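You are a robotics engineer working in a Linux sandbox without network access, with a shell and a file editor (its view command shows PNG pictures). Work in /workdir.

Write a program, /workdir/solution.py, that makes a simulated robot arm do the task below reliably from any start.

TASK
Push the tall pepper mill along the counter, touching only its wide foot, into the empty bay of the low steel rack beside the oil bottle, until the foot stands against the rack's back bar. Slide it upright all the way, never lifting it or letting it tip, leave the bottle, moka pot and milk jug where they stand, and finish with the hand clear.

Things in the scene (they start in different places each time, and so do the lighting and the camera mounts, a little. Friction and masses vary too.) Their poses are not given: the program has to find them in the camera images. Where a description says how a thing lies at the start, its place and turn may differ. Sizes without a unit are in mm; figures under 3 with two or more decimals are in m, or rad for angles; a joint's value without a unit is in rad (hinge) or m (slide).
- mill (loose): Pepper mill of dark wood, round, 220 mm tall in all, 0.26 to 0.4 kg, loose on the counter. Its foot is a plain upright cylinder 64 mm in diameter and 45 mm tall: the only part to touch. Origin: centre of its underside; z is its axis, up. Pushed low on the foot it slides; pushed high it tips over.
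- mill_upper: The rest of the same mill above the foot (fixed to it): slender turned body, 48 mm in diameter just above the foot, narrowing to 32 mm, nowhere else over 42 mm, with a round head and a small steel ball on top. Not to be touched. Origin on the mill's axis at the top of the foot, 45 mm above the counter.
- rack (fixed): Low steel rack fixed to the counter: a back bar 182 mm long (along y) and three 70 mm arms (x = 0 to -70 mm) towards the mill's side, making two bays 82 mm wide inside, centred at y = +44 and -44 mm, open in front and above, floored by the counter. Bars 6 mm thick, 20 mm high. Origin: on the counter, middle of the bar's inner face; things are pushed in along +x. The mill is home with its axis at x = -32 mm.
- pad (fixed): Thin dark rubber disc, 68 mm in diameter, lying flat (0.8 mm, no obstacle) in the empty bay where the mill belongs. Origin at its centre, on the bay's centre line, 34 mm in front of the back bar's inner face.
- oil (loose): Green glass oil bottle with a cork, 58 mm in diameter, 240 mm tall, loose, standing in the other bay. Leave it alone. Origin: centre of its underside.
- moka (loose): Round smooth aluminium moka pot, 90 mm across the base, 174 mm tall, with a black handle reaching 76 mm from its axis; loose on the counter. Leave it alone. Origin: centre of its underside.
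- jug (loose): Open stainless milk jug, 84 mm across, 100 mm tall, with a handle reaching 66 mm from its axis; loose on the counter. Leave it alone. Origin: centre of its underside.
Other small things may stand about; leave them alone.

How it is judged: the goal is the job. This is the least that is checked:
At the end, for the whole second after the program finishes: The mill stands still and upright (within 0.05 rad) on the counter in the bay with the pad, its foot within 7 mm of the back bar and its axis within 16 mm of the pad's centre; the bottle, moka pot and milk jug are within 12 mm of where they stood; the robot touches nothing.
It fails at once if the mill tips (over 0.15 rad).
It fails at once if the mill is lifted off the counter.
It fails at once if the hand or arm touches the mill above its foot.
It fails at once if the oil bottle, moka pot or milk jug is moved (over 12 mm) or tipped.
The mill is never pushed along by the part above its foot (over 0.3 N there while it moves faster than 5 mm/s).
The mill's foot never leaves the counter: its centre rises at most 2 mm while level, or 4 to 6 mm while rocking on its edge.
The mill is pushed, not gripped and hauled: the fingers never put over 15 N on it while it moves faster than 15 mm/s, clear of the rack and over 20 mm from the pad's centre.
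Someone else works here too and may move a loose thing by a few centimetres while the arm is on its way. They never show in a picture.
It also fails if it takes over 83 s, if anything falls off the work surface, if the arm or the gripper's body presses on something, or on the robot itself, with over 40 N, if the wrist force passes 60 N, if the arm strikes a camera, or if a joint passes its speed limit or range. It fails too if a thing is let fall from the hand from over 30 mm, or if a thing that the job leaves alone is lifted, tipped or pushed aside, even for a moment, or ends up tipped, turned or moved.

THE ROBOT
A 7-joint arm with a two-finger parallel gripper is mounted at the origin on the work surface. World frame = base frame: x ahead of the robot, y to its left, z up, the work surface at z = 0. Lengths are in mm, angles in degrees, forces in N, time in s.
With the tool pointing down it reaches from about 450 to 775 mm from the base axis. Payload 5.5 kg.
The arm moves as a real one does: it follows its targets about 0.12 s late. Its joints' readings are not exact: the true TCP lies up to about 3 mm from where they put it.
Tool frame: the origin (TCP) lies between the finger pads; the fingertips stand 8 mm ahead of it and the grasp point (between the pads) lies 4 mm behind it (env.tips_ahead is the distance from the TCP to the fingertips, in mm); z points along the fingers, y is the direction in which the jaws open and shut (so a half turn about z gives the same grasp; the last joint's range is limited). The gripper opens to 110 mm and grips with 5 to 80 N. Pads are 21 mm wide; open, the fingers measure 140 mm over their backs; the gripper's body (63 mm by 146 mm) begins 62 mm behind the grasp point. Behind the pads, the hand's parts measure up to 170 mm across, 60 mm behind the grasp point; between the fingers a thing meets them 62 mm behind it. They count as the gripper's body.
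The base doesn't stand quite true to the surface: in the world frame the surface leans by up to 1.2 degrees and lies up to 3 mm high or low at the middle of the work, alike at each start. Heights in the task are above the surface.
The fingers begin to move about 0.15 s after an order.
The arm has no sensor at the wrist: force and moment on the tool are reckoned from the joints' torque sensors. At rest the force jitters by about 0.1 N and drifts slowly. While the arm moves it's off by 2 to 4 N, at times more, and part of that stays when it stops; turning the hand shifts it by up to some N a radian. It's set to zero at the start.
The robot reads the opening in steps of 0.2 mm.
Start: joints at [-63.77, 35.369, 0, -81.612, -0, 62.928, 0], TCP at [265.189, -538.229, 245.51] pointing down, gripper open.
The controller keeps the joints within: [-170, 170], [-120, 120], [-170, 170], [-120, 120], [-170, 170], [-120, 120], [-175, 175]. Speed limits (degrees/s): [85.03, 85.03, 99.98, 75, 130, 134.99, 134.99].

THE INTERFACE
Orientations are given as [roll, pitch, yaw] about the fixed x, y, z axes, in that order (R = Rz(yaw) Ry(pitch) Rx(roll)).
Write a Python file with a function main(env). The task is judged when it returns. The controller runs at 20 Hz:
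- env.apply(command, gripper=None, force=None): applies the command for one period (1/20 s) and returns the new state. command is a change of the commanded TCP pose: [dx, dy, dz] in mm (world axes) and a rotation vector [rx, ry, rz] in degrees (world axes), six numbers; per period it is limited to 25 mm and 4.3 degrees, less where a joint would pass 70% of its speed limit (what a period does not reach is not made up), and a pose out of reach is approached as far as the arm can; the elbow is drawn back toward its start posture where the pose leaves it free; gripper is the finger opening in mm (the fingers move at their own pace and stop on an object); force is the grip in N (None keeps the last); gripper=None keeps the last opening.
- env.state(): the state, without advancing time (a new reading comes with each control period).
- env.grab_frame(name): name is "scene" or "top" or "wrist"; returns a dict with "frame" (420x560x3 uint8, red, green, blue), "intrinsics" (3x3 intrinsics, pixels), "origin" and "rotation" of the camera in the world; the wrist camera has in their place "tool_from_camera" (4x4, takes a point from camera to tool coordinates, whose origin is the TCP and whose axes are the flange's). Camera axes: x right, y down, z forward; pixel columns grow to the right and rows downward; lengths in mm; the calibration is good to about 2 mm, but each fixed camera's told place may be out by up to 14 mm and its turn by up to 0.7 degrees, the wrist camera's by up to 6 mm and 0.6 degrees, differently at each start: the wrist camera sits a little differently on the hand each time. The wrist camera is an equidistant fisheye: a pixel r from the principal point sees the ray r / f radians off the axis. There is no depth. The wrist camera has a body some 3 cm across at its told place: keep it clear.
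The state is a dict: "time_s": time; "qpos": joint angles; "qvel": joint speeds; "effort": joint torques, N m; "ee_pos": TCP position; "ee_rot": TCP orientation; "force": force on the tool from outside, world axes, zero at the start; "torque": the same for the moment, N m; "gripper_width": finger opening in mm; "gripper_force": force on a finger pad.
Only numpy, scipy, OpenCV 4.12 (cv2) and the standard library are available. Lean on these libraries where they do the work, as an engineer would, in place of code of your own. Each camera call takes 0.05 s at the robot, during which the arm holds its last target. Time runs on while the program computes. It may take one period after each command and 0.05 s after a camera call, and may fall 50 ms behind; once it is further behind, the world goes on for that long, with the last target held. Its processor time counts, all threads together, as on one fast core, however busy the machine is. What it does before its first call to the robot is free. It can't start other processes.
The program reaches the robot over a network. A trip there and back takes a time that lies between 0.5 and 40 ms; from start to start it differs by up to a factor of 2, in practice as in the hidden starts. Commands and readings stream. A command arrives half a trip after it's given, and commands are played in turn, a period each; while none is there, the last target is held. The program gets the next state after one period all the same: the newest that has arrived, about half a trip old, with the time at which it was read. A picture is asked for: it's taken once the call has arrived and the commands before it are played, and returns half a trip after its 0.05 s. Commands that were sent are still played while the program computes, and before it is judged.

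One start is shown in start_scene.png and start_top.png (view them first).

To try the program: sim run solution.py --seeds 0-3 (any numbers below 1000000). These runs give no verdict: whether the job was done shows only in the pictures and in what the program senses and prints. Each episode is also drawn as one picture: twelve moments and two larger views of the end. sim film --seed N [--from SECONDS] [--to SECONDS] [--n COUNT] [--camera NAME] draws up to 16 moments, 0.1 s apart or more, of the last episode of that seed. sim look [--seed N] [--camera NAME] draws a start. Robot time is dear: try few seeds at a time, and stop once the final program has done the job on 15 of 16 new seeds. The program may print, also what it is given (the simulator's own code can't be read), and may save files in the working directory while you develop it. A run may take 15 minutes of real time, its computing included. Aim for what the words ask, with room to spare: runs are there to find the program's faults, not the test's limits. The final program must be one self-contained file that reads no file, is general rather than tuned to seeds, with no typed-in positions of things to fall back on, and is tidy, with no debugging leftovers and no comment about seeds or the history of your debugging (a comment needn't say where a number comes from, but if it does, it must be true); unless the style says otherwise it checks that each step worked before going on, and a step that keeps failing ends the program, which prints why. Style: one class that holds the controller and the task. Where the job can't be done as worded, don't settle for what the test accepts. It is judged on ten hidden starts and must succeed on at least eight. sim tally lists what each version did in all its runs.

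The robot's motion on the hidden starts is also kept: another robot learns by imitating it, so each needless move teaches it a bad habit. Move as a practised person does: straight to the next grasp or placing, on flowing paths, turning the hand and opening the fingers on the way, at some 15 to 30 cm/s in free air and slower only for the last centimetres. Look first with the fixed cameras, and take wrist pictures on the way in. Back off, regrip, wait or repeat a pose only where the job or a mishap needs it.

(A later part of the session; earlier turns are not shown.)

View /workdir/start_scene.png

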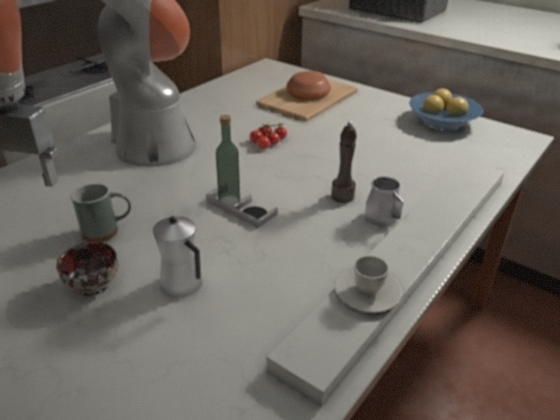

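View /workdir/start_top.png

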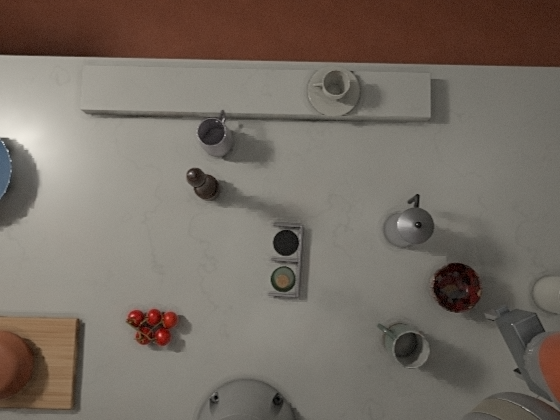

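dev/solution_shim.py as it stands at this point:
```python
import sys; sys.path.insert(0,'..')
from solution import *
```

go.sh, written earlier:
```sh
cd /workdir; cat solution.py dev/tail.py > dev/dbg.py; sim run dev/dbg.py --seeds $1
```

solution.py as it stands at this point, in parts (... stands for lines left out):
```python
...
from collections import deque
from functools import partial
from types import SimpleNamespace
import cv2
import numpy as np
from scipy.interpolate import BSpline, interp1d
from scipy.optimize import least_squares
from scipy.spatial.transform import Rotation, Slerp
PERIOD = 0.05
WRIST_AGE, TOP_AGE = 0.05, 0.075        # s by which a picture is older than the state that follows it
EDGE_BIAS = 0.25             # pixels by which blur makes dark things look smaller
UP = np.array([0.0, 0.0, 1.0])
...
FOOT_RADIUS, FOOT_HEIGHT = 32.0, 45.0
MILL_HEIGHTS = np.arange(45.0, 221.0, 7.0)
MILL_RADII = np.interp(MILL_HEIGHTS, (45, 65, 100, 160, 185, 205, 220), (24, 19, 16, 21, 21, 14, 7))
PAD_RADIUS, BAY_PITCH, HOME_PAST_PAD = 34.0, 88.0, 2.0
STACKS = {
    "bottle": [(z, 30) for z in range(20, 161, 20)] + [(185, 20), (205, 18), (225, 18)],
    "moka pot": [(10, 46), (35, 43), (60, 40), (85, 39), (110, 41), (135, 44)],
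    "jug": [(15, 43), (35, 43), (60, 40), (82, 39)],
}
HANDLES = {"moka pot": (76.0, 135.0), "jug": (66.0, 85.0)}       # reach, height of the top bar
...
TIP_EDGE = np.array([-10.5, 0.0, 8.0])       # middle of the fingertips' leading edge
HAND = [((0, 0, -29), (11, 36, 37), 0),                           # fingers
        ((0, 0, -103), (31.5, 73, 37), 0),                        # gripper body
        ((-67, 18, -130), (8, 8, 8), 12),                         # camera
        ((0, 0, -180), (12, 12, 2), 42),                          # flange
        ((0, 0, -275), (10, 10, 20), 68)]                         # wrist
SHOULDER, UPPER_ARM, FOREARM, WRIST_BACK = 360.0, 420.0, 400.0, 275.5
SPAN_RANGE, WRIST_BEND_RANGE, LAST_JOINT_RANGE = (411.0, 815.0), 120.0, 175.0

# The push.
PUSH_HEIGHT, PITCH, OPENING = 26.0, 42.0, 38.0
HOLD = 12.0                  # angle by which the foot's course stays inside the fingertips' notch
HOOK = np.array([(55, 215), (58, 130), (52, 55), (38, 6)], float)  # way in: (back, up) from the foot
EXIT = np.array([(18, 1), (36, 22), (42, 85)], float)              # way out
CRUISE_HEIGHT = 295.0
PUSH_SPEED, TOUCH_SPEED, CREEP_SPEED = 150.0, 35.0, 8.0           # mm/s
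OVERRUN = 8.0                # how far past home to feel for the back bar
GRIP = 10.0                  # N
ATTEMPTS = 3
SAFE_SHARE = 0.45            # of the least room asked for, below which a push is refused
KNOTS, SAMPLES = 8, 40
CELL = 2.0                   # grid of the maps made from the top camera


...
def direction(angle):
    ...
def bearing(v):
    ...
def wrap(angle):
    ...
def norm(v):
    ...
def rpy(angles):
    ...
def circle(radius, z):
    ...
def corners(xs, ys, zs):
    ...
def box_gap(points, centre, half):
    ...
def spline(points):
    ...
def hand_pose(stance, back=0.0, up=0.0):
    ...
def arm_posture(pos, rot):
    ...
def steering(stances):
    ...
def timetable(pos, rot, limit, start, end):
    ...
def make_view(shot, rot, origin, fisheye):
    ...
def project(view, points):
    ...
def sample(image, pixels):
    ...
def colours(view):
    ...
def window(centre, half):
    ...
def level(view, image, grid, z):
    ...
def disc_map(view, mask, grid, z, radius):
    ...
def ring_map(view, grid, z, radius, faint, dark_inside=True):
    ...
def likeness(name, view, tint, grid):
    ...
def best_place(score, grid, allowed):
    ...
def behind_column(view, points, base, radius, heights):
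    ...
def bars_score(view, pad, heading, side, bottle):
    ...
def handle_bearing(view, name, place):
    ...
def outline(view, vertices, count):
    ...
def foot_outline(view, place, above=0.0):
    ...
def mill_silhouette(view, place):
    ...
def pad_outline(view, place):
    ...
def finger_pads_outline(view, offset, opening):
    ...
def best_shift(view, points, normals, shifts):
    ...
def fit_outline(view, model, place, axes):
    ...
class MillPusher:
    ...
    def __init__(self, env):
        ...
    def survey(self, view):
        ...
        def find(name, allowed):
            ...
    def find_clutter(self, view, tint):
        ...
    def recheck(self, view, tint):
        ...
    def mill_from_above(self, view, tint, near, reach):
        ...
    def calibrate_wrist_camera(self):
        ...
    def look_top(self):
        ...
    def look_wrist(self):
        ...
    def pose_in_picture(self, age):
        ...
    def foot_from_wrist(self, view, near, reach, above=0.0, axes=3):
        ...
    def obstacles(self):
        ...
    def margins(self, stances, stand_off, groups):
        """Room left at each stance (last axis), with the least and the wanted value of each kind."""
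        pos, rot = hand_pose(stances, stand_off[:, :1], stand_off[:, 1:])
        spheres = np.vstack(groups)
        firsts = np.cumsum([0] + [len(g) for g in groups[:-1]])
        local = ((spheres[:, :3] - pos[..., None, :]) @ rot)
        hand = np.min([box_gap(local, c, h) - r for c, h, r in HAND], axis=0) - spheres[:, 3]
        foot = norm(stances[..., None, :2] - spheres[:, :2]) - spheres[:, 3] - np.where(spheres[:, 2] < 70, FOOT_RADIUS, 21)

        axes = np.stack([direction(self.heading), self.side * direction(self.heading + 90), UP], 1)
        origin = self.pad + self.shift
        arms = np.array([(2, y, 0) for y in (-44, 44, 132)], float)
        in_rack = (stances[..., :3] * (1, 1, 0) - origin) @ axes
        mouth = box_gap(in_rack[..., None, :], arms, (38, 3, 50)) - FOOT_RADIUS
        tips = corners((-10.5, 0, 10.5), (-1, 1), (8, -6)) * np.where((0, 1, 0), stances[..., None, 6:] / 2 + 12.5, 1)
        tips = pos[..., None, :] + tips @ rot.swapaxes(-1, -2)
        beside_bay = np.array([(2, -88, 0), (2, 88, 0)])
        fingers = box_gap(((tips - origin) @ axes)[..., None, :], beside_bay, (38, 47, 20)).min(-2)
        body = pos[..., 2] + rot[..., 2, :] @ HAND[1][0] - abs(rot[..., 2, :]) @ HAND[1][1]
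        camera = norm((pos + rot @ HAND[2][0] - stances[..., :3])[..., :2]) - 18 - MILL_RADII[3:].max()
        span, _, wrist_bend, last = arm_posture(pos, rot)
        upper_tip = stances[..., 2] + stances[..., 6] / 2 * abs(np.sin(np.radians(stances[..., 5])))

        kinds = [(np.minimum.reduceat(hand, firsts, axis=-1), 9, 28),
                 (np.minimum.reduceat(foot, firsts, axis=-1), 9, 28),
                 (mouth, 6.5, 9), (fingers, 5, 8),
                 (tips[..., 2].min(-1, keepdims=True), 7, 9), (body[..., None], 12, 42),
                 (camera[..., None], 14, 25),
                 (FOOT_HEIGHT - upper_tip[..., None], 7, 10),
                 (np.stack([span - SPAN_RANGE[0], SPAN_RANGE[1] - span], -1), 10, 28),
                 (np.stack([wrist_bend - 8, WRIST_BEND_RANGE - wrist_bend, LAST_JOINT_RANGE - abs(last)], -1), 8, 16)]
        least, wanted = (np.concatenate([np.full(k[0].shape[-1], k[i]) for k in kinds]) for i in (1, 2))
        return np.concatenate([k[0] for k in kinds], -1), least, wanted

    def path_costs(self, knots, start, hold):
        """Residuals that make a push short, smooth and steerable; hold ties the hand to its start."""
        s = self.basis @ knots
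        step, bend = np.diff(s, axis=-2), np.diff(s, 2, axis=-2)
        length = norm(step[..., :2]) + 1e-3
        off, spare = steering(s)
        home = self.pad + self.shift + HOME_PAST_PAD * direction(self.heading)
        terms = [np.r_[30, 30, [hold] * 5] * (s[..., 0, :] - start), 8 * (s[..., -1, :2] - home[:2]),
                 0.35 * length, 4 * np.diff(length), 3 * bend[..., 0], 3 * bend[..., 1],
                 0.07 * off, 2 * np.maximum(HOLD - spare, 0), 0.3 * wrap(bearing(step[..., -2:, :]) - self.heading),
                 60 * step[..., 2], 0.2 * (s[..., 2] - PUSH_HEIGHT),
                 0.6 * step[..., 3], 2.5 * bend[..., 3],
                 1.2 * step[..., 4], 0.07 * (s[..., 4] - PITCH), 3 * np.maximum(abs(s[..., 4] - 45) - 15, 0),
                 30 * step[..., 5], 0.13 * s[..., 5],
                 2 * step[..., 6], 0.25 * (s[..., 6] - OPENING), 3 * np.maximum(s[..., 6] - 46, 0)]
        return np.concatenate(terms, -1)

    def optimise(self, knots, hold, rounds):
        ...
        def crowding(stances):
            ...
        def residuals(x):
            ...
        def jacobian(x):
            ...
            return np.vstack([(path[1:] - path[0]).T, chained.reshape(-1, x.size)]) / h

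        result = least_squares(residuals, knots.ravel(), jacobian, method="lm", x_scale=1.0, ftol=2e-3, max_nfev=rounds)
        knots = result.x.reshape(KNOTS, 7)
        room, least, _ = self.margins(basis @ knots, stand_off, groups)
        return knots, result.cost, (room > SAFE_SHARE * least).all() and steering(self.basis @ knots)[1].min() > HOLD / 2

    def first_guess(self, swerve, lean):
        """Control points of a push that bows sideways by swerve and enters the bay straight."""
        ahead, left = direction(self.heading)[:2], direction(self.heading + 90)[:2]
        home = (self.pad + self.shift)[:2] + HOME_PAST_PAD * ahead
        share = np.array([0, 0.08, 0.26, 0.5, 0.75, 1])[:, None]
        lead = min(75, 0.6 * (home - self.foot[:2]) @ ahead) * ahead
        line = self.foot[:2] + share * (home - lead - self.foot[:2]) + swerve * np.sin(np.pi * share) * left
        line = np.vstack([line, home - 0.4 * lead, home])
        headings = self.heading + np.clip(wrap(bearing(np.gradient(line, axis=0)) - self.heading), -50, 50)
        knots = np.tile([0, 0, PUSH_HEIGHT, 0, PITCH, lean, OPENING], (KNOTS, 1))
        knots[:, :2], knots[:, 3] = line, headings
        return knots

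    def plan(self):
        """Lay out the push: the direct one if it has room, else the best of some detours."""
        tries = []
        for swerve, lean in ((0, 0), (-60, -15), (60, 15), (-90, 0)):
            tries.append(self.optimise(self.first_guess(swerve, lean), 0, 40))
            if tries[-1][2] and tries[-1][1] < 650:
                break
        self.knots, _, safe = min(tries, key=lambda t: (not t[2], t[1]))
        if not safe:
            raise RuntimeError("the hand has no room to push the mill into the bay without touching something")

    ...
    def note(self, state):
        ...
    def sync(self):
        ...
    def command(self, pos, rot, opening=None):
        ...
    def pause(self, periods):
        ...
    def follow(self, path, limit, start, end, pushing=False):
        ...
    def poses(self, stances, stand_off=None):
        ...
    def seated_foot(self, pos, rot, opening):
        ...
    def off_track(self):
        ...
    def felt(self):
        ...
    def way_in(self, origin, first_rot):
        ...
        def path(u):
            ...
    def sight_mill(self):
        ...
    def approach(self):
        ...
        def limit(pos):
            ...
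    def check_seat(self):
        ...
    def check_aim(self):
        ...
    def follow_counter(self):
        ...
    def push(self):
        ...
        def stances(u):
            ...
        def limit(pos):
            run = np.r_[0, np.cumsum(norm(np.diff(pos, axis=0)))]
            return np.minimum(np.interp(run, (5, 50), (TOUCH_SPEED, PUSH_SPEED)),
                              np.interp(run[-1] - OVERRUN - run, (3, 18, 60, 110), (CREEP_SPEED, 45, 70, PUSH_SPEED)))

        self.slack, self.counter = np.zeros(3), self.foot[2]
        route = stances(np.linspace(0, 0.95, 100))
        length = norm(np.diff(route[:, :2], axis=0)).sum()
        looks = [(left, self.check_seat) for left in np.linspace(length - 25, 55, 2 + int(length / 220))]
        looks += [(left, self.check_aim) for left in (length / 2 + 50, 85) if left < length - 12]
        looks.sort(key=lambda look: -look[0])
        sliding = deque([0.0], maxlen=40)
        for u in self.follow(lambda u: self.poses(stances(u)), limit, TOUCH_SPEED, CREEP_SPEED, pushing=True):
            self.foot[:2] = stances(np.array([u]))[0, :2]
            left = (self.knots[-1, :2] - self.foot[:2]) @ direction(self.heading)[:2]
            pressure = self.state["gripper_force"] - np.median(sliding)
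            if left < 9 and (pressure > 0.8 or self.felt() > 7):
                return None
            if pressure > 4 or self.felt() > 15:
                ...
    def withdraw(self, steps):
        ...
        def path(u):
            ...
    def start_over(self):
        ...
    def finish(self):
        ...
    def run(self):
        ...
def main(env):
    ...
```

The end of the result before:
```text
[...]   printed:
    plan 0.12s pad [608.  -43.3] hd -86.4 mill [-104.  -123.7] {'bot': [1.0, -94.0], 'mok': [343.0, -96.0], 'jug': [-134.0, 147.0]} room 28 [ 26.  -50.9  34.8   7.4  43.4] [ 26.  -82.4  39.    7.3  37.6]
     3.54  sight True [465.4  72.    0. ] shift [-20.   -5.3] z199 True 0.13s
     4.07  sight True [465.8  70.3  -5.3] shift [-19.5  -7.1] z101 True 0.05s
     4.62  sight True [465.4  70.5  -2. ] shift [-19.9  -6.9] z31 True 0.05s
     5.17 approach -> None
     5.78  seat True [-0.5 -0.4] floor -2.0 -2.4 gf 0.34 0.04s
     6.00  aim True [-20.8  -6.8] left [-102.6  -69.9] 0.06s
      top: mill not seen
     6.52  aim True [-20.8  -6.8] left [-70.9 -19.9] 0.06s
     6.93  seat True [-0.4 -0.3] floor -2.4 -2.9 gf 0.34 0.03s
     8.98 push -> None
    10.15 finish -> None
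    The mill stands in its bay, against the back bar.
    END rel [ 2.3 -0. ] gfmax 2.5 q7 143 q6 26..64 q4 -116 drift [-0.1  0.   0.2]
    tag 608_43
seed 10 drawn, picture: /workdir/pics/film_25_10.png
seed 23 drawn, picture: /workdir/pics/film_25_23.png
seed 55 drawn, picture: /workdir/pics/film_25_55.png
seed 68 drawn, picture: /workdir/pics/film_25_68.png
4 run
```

```bash
cd /workdir; sim film --seed 2 --from 8.0 --to 8.4 --n 4 --camera wrist; sim film --seed 23 --from 9.7 --to 10.1 --n 4 --camera wrist; sim film --seed 55 --from 7.9 --to 8.3 --n 4 --camera wrist; cd dev; cat > s3.py <<'E'
import pickle,cv2,numpy as np,sys
import solution_shim as S
np.set_printoptions(precision=1,suppress=True,linewidth=200)
rows=[]
for tag in sys.argv[1:]:
    log,pics,m=pickle.load(open(f'data/r_{tag}.pkl','rb'))
    n=next((i for i,l in enumerate(log) if l[2] in('start_over','finish')))
    for l in log[n-5:n+4]: print(l[2],'%.2f'%l[1]['time_s'],l[0][:3],l[1]['ee_pos'],l[1]['force'],'%.2f'%l[1]['gripper_force'],'%.1f'%l[1]['gripper_width'])
    I=[]
    for nm,s,st,i in [p for p in pics if p[0]=='top' and p[3]<=n and log[max(p[3]-1,0)][2]=='push'][-2:]+[p for p in pics if p[0]=='top' and p[3]>n][:1]:
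        v=S.make_view(s,S.rpy(s['rotation']).as_matrix(),s['origin'],False); K=6
        im=cv2.resize(s['frame'][...,::-1].copy(),None,fx=K,fy=K,interpolation=cv2.INTER_CUBIC)
        a,l=S.direction(m['heading']),S.direction(m['heading']+90)*m['side']
        pts=[m['pad']+x*a+y*l+20*S.UP for y in(-47,-41,41,47,129,135) for x in np.arange(-36,35,5)]+[m['pad']+x*a+y*l+20*S.UP for x in(34,40) for y in np.arange(-47,136,5)]
        mm=S.MillPusher(__import__('fake').Env()); R=S.rpy(st['ee_rot']).as_matrix(); mm.foot=np.zeros(3); g=mm.seated_foot(st['ee_pos'],R,st['gripper_width'])-m['shift']
        p=mm.mill_from_above(v,S.colours(v),g,25)
        if p is not None: pts+=list(S.foot_outline(v,p)[0])
        for q in S.project(v,np.array(pts)): cv2.circle(im,tuple(((q+.5)*K).astype(int).tolist()),1,(0,200,0),-1)
        I.append(cv2.getRectSubPix(im,(620,520),tuple(S.project(v,m['pad']-50*a)*K)))
    rows.append(np.hstack(I+[I[0]*0]*(3-len(I))))
cv2.imwrite('o.png',cv2.convertScaleAbs(np.vstack(rows),alpha=1.5))
E
python3 s3.py 621_103 622_85 452_46
```

View /workdir/dev/o.png

```text
picture: /workdir/pics/part_0_2.png
picture: /workdir/pics/part_1_23.png
picture: /workdir/pics/part_2_55.png
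push 8.14 [ 0.2 -2.4 -0. ] [596.9 -42.1  24.7] [-1.1  1.4  0.7] 0.50 31.5
push 8.19 [ 0.1 -2.3 -0. ] [597.2 -44.5  24.6] [-0.3  1.3 -0.2] 0.49 31.0
push 8.24 [ 0.1 -2.2 -0. ] [597.4 -46.9  24.6] [-1.4  1.5 -0. ] 0.46 30.7
push 8.29 [ 0.  -1.9 -0. ] [597.6 -49.2  24.5] [-1.4  5.8  0.5] 2.49 30.2
push 8.34 [-0.  -1.7 -0. ] [597.7 -50.5  24.1] [-11.3  28.5   6.7] 12.32 29.8
start_over 8.39 [-1.1  5.   0. ] [597.7 -51.2  23.8] [-18.9  45.   16.3] 21.32 29.5
start_over 8.44 [-0.3  1.2  0.2] [597.5 -50.8  23.8] [-10.1  31.2  12.9] 15.24 29.0
start_over 8.49 [-0.3  1.5  0.9] [597.  -50.   24.2] [-0.2  9.8  3.4] 4.90 28.8
start_over 8.54 [-0.3  1.5  1.8] [596.6 -49.3  24.7] [ 0.7 -0.2 -0.2] 0.30 28.6
push 9.82 [ 0.1 -2.4 -0.1] [608.8  -6.8  26.1] [-0.3  1.   2.1] 0.47 31.2
push 9.87 [ 0.1 -2.3 -0.1] [609.   -9.3  26. ] [-0.5  0.8  2.5] 0.46 30.7
push 9.92 [ 0.1 -2.2 -0.1] [609.2 -11.8  25.9] [-1.   0.2  2.1] 0.44 30.5
push 9.97 [ 0.  -2.  -0.1] [609.3 -14.1  25.7] [-0.5  2.4  1.8] 1.09 30.0
push 10.02 [ 0.  -1.8 -0.1] [609.5 -15.7  25.4] [-8.5 23.5  6.2] 9.24 29.5
start_over 10.07 [-1.5  5.   0. ] [609.6 -16.5  24.9] [-20.8  44.1  16.6] 19.40 29.0
start_over 10.12 [-0.4  1.2  0.2] [609.3 -16.3  24.8] [-15.9  35.1  17.2] 16.83 28.6
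start_over 10.17 [-0.4  1.5  0.9] [608.8 -15.5  25.1] [-0.5 12.   6.3] 5.37 28.1
start_over 10.22 [-0.4  1.5  1.8] [608.2 -14.8  25.6] [3.  1.5 2.5] 0.52 27.8
push 8.05 [-4.5 -0.4 -0. ] [530.6  41.3  27.2] [-1.7  0.8  1.6] 1.71 44.8
push 8.10 [-4.4 -0.6  0. ] [528.   41.   27.1] [0.8 0.8 1.4] 2.48 44.5
push 8.15 [-4.3 -0.8  0.1] [524.6  40.6  27.1] [-0.   1.3  2.3] 2.72 44.5
push 8.20 [-4.2 -1.   0.1] [520.6  40.1  27.1] [-0.2  0.4  2.1] 3.70 44.3
push 8.25 [-4.  -1.3  0.1] [516.4  39.4  27.2] [-0.3 -0.9  0.9] 5.22 43.8
start_over 8.30 [4.4 6.1 0. ] [512.2  38.5  27.2] [-4.4 -2.6  0.3] 6.89 43.3
start_over 8.35 [0.7 1.  0.2] [510.2  39.4  27.4] [-5.1 -1.6  1.6] 0.10 43.1
start_over 8.40 [0.9 1.3 0.9] [510.7  41.8  27.6] [-2.1  0.9  0.8] 0.00 42.4
start_over 8.45 [0.9 1.3 1.8] [511.6  43.6  27.9] [-0.8 -0.3  0.4] 0.00 42.1
```

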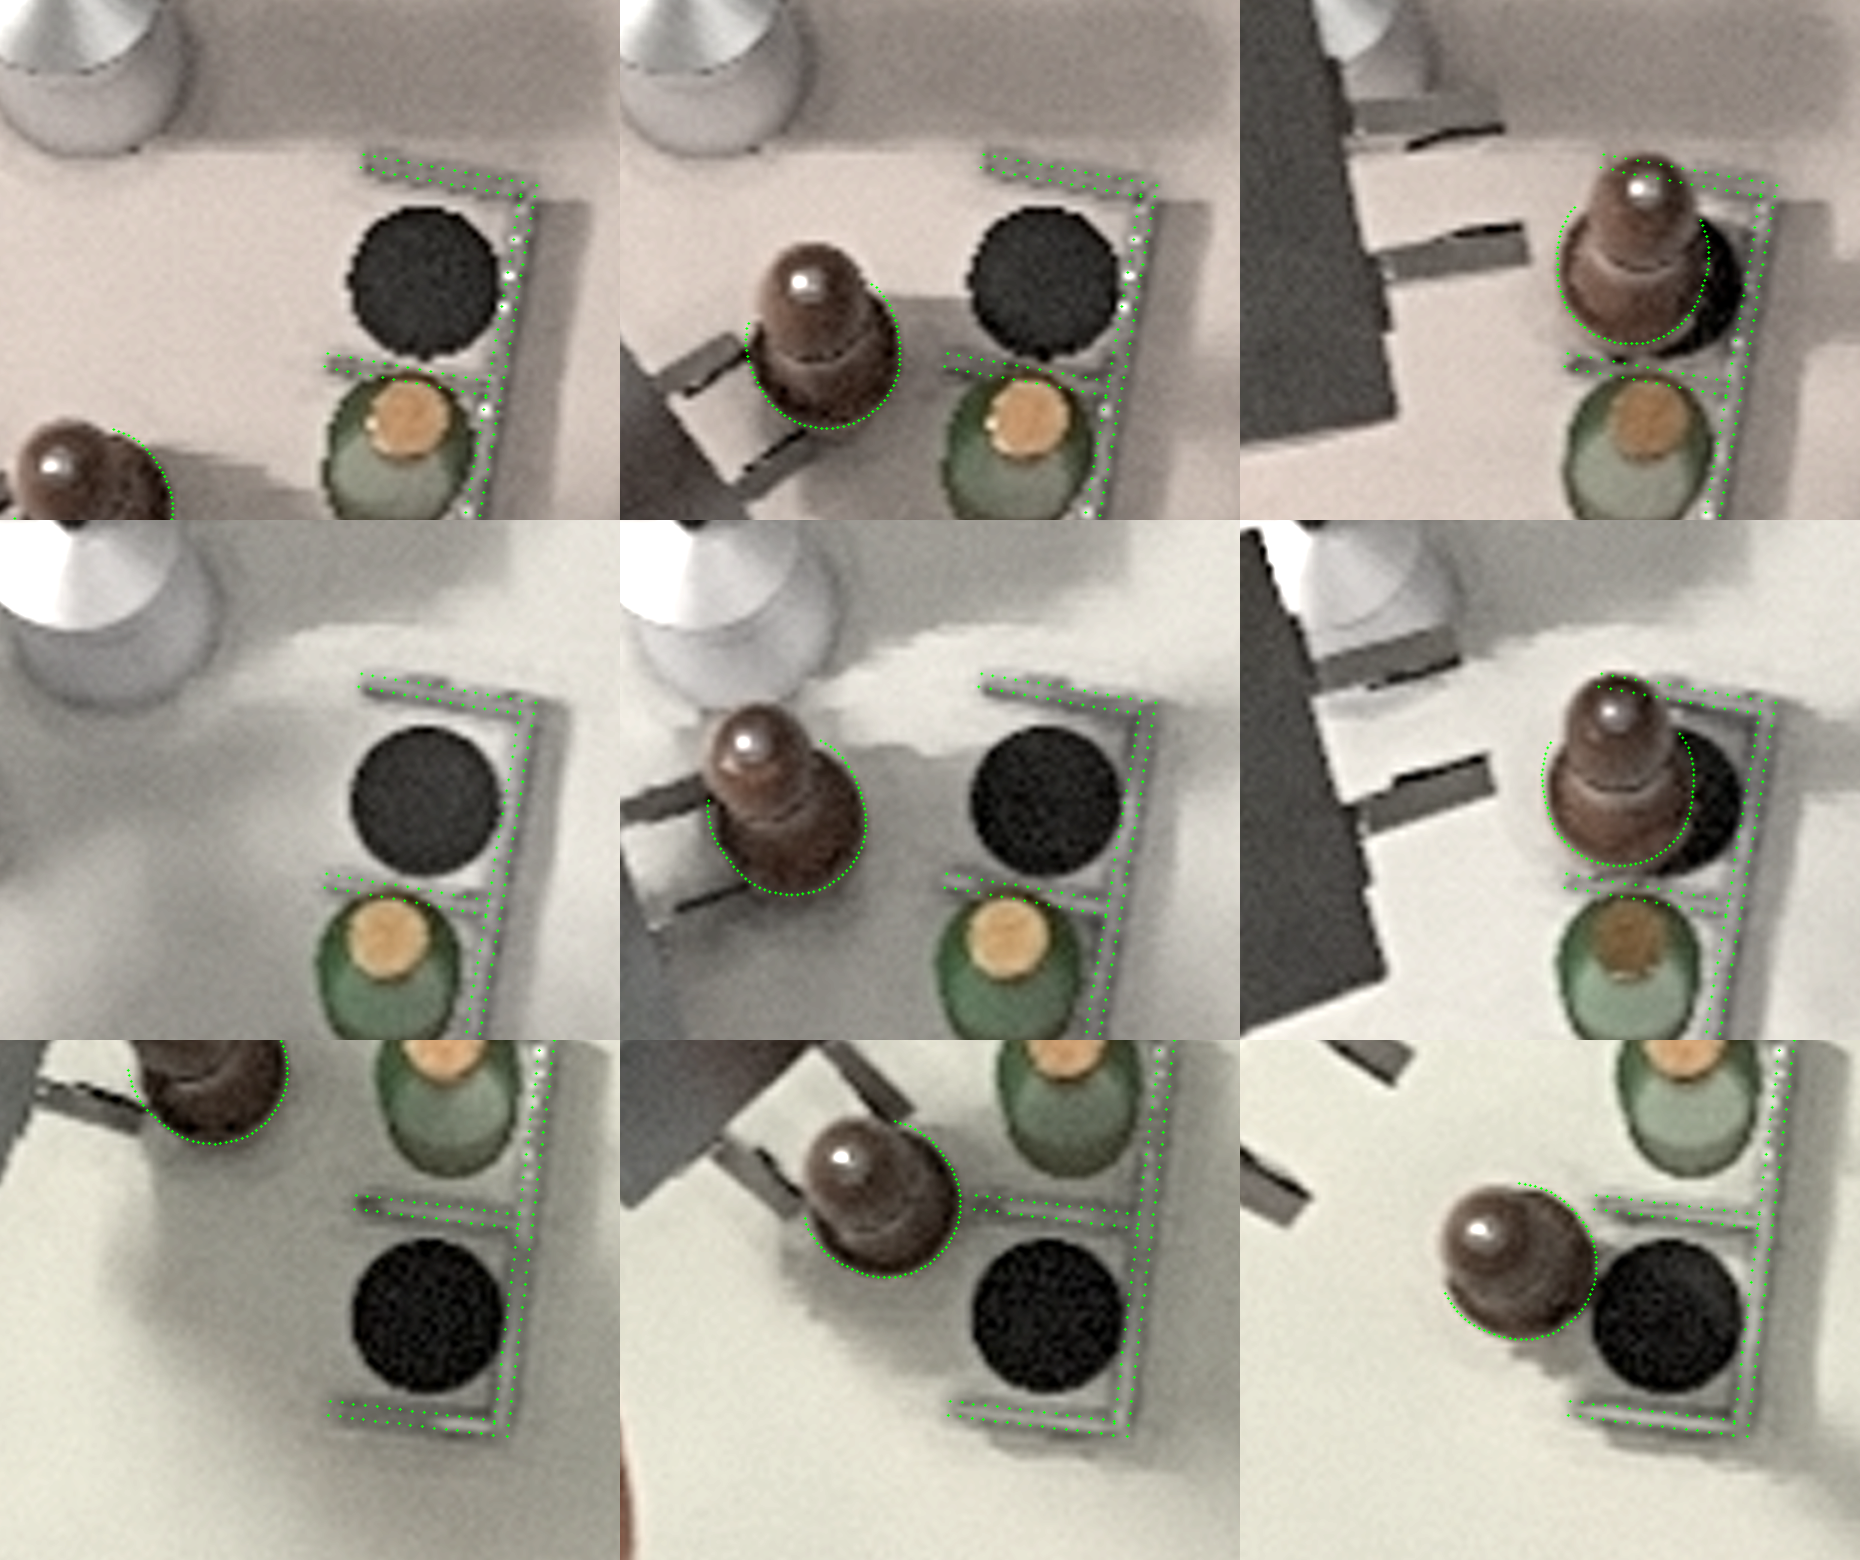

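View /workdir/pics/part_1_23.png

```bash
cd /workdir/dev; cat > s4.py <<'E'
import pickle,numpy as np,sys
import solution_shim as S
np.set_printoptions(precision=1,suppress=True,linewidth=200)
for tag,sh in(('621_103',[-17.7,-4.4,-4]),('622_85',[-3.4,11.4,-4.2])):
    log,pics,m=pickle.load(open(f'data/r_{tag}.pkl','rb'))
    n=next((i for i,l in enumerate(log) if l[2]=='start_over')); st=log[n-2][1]; R=S.rpy(st['ee_rot']).as_matrix()
    A=np.c_[S.direction(m['heading']),S.direction(m['heading']+90),S.UP]; o=m['pad']+sh; w=st['gripper_width']
    mm=S.MillPusher(__import__('fake').Env()); mm.foot=np.array(sh); print('mill',(mm.seated_foot(st['ee_pos'],R,w)-o)@A)
    for y in(-w/2-12.5,-w/2,w/2,w/2+12.5): print(y,[(st['ee_pos']+R@[x,y,8]-o)@A for x in(-10.5,10.5)])
    print('body',((st['ee_pos']+S.corners((-31.5,31.5),(-73,73),(-66,))@R.T-o)@A).tolist())
    s=log[n][1]; print('F rack',s['force']@A,'F tool',s['force']@R,'M tool',(s['torque']-log[n-4][1]['torque'])@R*1000)
E
python3 s4.py
```

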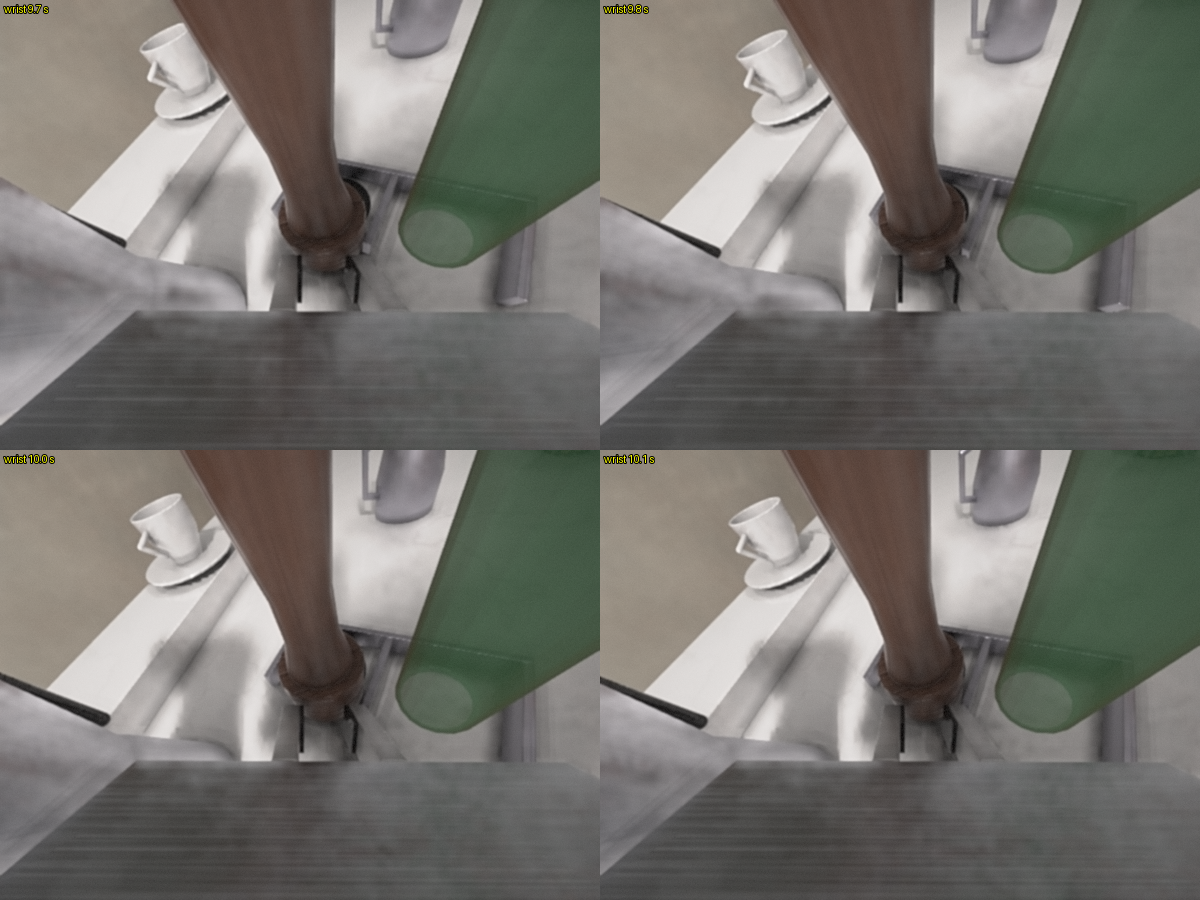

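```text
mill [-19.5   0.8   0. ]
-27.625 [array([-34.3, -35.7,  29. ]), array([-47.3, -39.8,  13. ])]
-15.125 [array([-39.3, -24.3,  30.1]), array([-52.2, -28.4,  14.1])]
15.125 [array([-51.4,   3.3,  32.7]), array([-64.3,  -0.8,  16.7])]
27.625 [array([-56.3,  14.7,  33.8]), array([-69.3,  10.6,  17.8])]
body [[-53.63246536964631, -99.55900443858714, 88.38987547618422], [-111.78321677565289, 33.745097752518305, 101.21588225694543], [-92.42701859599309, -111.85503100835135, 40.29839628741523], [-150.57777000199968, 21.44907118275409, 53.12440306817646]]
F rack [-41.3 -25.8  16.3] F tool [ 18.   -5.7 -47.8] M tool [2603.3 3521.7  686.4]
mill [-20.6  -0.8   0. ]
-27.503999999999998 [array([-34.3, -37.4,  25.2]), array([-49. , -40.7,  10.6])]
-15.004 [array([-39.7, -26.5,  28.2]), array([-54.4, -29.8,  13.6])]
15.004 [array([-52.6,  -0.5,  35.4]), array([-67.4,  -3.7,  20.8])]
27.503999999999998 [array([-58. ,  10.4,  38.4]), array([-72.8,   7.1,  23.8])]
body [[-41.8417543021109, -108.3905945203623, 78.97965016885566], [-104.8799861282966, 18.525888694583802, 114.11350302587024], [-86.0467678545455, -118.22240179493535, 35.18179242963828], [-149.08499968073122, 8.694081420010862, 70.31564528665287]]
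F rack [-40.3 -27.5  16.6] F tool [ 21.   -2.5 -47. ] M tool [2185.2 3642.2 1017.2]
```

```bash
cd /workdir; python3 - <<'E'
s=open('solution.py').read()
def rep(a,b):
    global s
    assert s.count(a)==1,a
    s=s.replace(a,b)
rep("corners((-10.5, 0, 10.5), (-1, 1), (8, -6)) * np.where((0, 1, 0), stances[..., None, 6:] / 2 + 12.5, 1)","corners((-11, -4, 4, 11), (-1, 1), (8.5, -6)) * np.where((0, 1, 0), stances[..., None, 6:] / 2 + 15.5, 1)")
rep("3 * np.maximum(s[..., 6] - 46, 0)","3 * np.maximum(s[..., 6] - OPENING, 0)")
rep("26.0, 42.0, 38.0","28.0, 42.0, 36.0")
rep("GRIP = 10.0 ","GRIP = 6.0  ")
rep("(3, 18, 60, 110), (CREEP_SPEED, 45, 70, PUSH_SPEED)","(3, 14, 35, 60, 110), (CREEP_SPEED, 28, 45, 70, PUSH_SPEED)")
rep("if pressure > 4 or self.felt() > 15:","if pressure > 7 or self.felt() > (5 if pressure > 1.5 else 12):")
rep('''        for swerve, lean in ((0, 0), (-60, -15), (60, 15), (-90, 0)):
            tries.append(self.optimise(self.first_guess(swerve, lean), 0, 40))''','''        for guess in ((0, 0, PUSH_HEIGHT), (-60, -15, PUSH_HEIGHT), (60, 15, PUSH_HEIGHT), (-70, 0, 38)):
            tries.append(self.optimise(self.first_guess(*guess), 0, 40))''')
rep("def first_guess(self, swerve, lean):","def first_guess(self, swerve, lean, height):"); rep("[0, 0, PUSH_HEIGHT, 0,","[0, 0, height, 0,")
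open('solution.py','w').write(s)
E
cd dev; OMP_NUM_THREADS=1 python3 pl.py | cut -c1-215 | (head -16; tail -1) ; cd ..; sh dev/go.sh 6-9 | grep -vE 'seat True|drawn'
```

```text
 79 BAD t0.57 cost 3359 hand  -1 foot  24 mouth -0 fing 15 rest [ 12.  48.  14.   6.  81. 126.   5.  64.   6.] steer 11 h 34 lean-17 pitch 28-34 psi  27.. -5 w29-33 q7 155/169 q6  -8.. 73 q4 -106 v 0.49/0.47 j1 T5.4
 69 BAD t0.68 cost 1757 hand   4 foot  25 mouth  2 fing -0 rest [12. 25. 43.  9. 83. 53. 25. 35.  8.] steer  5 h 34 lean -8 pitch 44-59 psi -16.. 28 w17-36 q7 143/168 q6 -12..100 q4 -106 v 0.52/0.79 j6 T5.2+5.7 fly 
101 ok  t0.65 cost 1390 hand   6 foot  24 mouth  4 fing  5 rest [  7.  42.  18.   8. 118. 169.   7.  77.   8.] steer 10 h 30 lean-20 pitch 27-32 psi   8.. -1 w34-36 q7 154/167 q6  -5.. 65 q4 -100 v 0.54/0.45 j1 T4.8
 55 ok  t0.83 cost 1041 hand   6 foot  16 mouth  5 fing  8 rest [ 20.  59.  13.   8. 136.  31.  50.  20.   7.] steer 10 h 36 lean -3 pitch 32-43 psi   3..  1 w36-36 q7 164/168 q6  50..100 q4 -97 v 0.51/0.51 j4 T4.8+
 23 ok  t0.68 cost  817 hand   7 foot  22 mouth  4 fing  2 rest [ 10.  24.  40.   7. 150.  60.  38.  37.  11.] steer  8 h 34 lean-13 pitch 42-55 psi   2.. 25 w21-35 q7 146/165 q6  29.. 99 q4 -94 v 0.52/0.51 j4 T5.5+
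 10 ok  t0.98 cost  736 hand   9 foot  31 mouth  6 fing  8 rest [  9.  43.  15.   9. 101. 168.  13.  71.   8.] steer 11 h 31 lean-17 pitch 29-36 psi  17..  1 w33-35 q7 151/167 q6  -3.. 64 q4 -103 v 0.54/0.44 j1 T4.8
 46 ok  t0.15 cost  628 hand   7 foot  26 mouth  5 fing  3 rest [ 11.  30.  42.   9. 115. 132.  36.  49.  13.] steer  9 h 33 lean -9 pitch 44-55 psi   5.. 21 w22-36 q7 144/162 q6  18.. 85 q4 -100 v 0.51/0.37 j4 T5.2
 59 ok  t0.09 cost  604 hand  22 foot  27 mouth  6 fing  5 rest [13. 53. 21. 17. 28. 27. 41. 29. 11.] steer 12 h 28 lean -0 pitch 34-44 psi  16.. -7 w32-36 q7 145/164 q6  33.. 96 q4 -116 v 0.52/0.45 j4 T5.7+6.8 fly 
 68 ok  t0.24 cost  572 hand  22 foot  16 mouth  6 fing 13 rest [  7.  41.  49.   7.  17. 181.  30.  55.  59.] steer 11 h 31 lean 24 pitch 29-30 psi  43.. 13 w35-36 q7 117/116 q6  30.. 69 q4 -118 v 0.57/0.51 j1 T4.3
 92 ok  t0.13 cost  553 hand  24 foot  25 mouth  6 fing  6 rest [ 11.  48.  38.  16. 153.  50.  41.  37.  29.] steer 14 h 28 lean -2 pitch 42-45 psi  13..  2 w36-36 q7 131/146 q6  34.. 98 q4 -93 v 0.52/0.38 j4 T5.7+
125 ok  t0.15 cost  527 hand   8 foot  26 mouth  6 fing  7 rest [  9.  43.  23.  10. 101. 143.  17.  56.  13.] steer 12 h 31 lean-14 pitch 35-39 psi  14.. -3 w36-36 q7 147/162 q6   1.. 78 q4 -103 v 0.50/0.32 j4 T5.2
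  2 ok  t0.42 cost  521 hand   9 foot  28 mouth  6 fing  3 rest [ 12.  36.  24.  11.  34. 217.  27.  62.  13.] steer 10 h 32 lean -5 pitch 36-52 psi  38.. 20 w23-36 q7 159/162 q6  21.. 64 q4 -115 v 0.59/0.37 j1 T4.5
 98 ok  t0.36 cost  496 hand   9 foot  28 mouth  6 fing  6 rest [  8.  40.  21.  10. 110. 173.  35.  58.  10.] steer 11 h 30 lean-15 pitch 34-41 psi  15.. -7 w36-36 q7 150/165 q6  27.. 65 q4 -102 v 0.56/0.31 j1 T4.7
 85 ok  t0.25 cost  493 hand  17 foot  27 mouth  6 fing  5 rest [ 10.  46.  30.  15. 131.  51.  37.  41.  24.] steer 12 h 28 lean -5 pitch 39-44 psi  13..  5 w35-36 q7 133/151 q6  27.. 95 q4 -97 v 0.52/0.36 j4 T5.8+
108 ok  t0.04 cost  469 hand  26 foot  28 mouth  6 fing  7 rest [ 12.  51.  41.  17. 132. 168.  44.  48.  26.] steer 31 h 28 lean  0 pitch 43-45 psi  18..  1 w36-36 q7 145/149 q6  38.. 91 q4 -101 v 0.51/0.29 j4 T5.3
 31 ok  t0.03 cost  458 hand  26 foot  24 mouth  9 fing  7 rest [ 13.  55.  38.  17. 148.  79.  39.  36.  31.] steer 32 h 28 lean -0 pitch 41-42 psi   0.. -1 w36-36 q7 138/144 q6  32..101 q4 -96 v 0.52/0.33 j4 T5.5+
bad 2 132 median t 0.06903708650000029
seed 6: ran (13.49 s, 0.29 s of it while the program computed)
  peaks (forces smoothed over 0.04 s; joint_speed as a share of its limit): {'wrist_N': 5.93, 'joint_speed': 0.52}
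  printed:
    plan 0.08s pad [467.  -88.5] hd -93.0 mill [-291.2   76.4] {'bot': [-3.0, 83.0], 'mok': [-207.0, 236.0], 'jug': [284.0, 2.0]} room 23 [  28.1 -104.6   37.3   -0.6   36. ] [ 28.1 -91.6  41.1  -0.6  35.7]
     4.42  sight True [566.7 204.5   0. ] shift [8.  6.1] z197 True 0.11s
     4.88  sight True [565.1 202.1  -4. ] shift [6.3 3.7] z101 True 0.05s
     5.44  sight True [564.6 202.3  -2.2] shift [5.8 3.9] z32 True 0.05s
     5.99 approach -> None
     7.21  aim True [6.4 6.7] left [-186.    40.5] 0.05s
     8.14  aim True [5.2 5.4] left [-80.8   8.5] 0.06s
    10.91 push -> None
    12.07 finish -> None
    The mill stands in its bay, against the back bar.
    END rel [2.2 0.2] gfmax 2.9 q7 144 q6 40..103 q4 -103 drift [-0.1  0.   0.3]
    tag 467_88
seed 7: ran (13.68 s, 0.22 s of it while the program computed)
  peaks (forces smoothed over 0.04 s; joint_speed as a share of its limit): {'wrist_N': 4.79, 'joint_speed': 0.51}
  printed:
    plan 0.03s pad [ 468.2 -215.9] hd -95.2 mill [-367.3   35.7] {'bot': [-8.0, -89.0], 'mok': [-326.0, 227.0], 'jug': [159.0, 22.0]} room 27 [  28.  -102.    42.2    0.1   36. ] [ 28.  -97.1  43.    0.1  35.9]
     4.01  sight True [541.2 152.6   0. ] shift [4.3 6. ] z202 True 0.12s
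     4.47  sight True [540.7 150.6   0. ] shift [3.8 3.9] z104 True 0.07s
     5.08  sight True [539.8 148.4  -2.7] shift [2.9 1.8] z34 True 0.05s
     5.58 approach -> None
     7.02  aim True [1.7 2.6] left [-229.4   19.9] 0.05s
     8.19  aim True [0.6 4.4] left [-77.4   4.5] 0.07s
    11.10 push -> None
    12.27 finish -> None
    The mill stands in its bay, against the back bar.
    END rel [3.5 0.2] gfmax 2.6 q7 143 q6 36..98 q4 -104 drift [-0.   0.1  0.3]
    tag 468_215
seed 8: ran (14.56 s, 0.43 s of it while the program computed)
  peaks (forces smoothed over 0.04 s; joint_speed as a share of its limit): {'wrist_N': 4.84, 'joint_speed': 0.51}; upsets: ['mill was moved 16 mm at 4.7 s']
  printed:
    plan 0.28s pad [ 384.9 -180.5] hd -83.3 mill [-364.4  166.6] {'bot': [-6.0, 88.0], 'mok': [-218.0, 361.0], 'jug': [216.0, 78.0]} room 19 [  28.7 -106.8   38.1    4.6   36. ] [ 28.7 -92.5  49.1   4.7  32. ]
     4.48  sight True [506.2 208.2   0. ] shift [-1.4  7.5] z197 True 0.12s
     5.01  sight True [513.6 220.    0. ] shift [-3.1  6.4] z94 True 0.10s
     5.58  sight True [512.7 219.1  -1.8] shift [-4.   5.4] z37 True 0.04s
     6.12 approach -> None
     7.76  aim True [-1.9  7.3] left [-230.6   86.8] 0.06s
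     9.09  aim True [-0.9  8.3] left [-76.6  10.4] 0.03s
      wrist: foot not seen
    11.96 push -> None
    13.12 finish -> None
    The mill stands in its bay, against the back bar.
    END rel [2.5 0. ] gfmax 1.9 q7 145 q6 35..104 q4 -116 drift [-0.1  0.   0.3]
    tag 384_180
seed 9: ran (13.17 s, 0.44 s of it while the program computed)
  peaks (forces smoothed over 0.04 s; joint_speed as a share of its limit): {'wrist_N': 6.28, 'joint_speed': 0.5}; upsets: ['mill was moved 22 mm at 4.3 s']
  printed:
    plan 0.05s pad [ 513.2 -111.9] hd -84.2 mill [-286.5   -0.6] {'bot': [-5.0, 86.0], 'mok': [-137.0, 212.0], 'jug': [267.0, 12.0]} room 25 [ 28.1 -84.5  42.   -0.1  36. ] [ 28.1 -82.3  42.   -0.1  35.8]
     4.06  sight True [469.3 168.1   0. ] shift [-14.   -4.9] z197 True 0.13s
     4.63  sight True [449.6 156.3   0. ] shift [-14.6  -6.5] z93 True 0.15s
     5.27  sight True [449.3 155.3  -1.1] shift [-14.9  -7.5] z35 True 0.06s
     5.82 approach -> None
     6.94  aim True [-14.8  -5.8] left [-183.5  -14. ] 0.06s
     7.83  aim True [-14.3  -5.6] left [-78.8  -4.5] 0.07s
    10.59 push -> None
    11.75 finish -> None
    The mill stands in its bay, against the back bar.
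    END rel [2.8 0.2] gfmax 3.1 q7 148 q6 31..87 q4 -108 drift [-0.1  0.   0.3]
    tag 513_111
4 run
```

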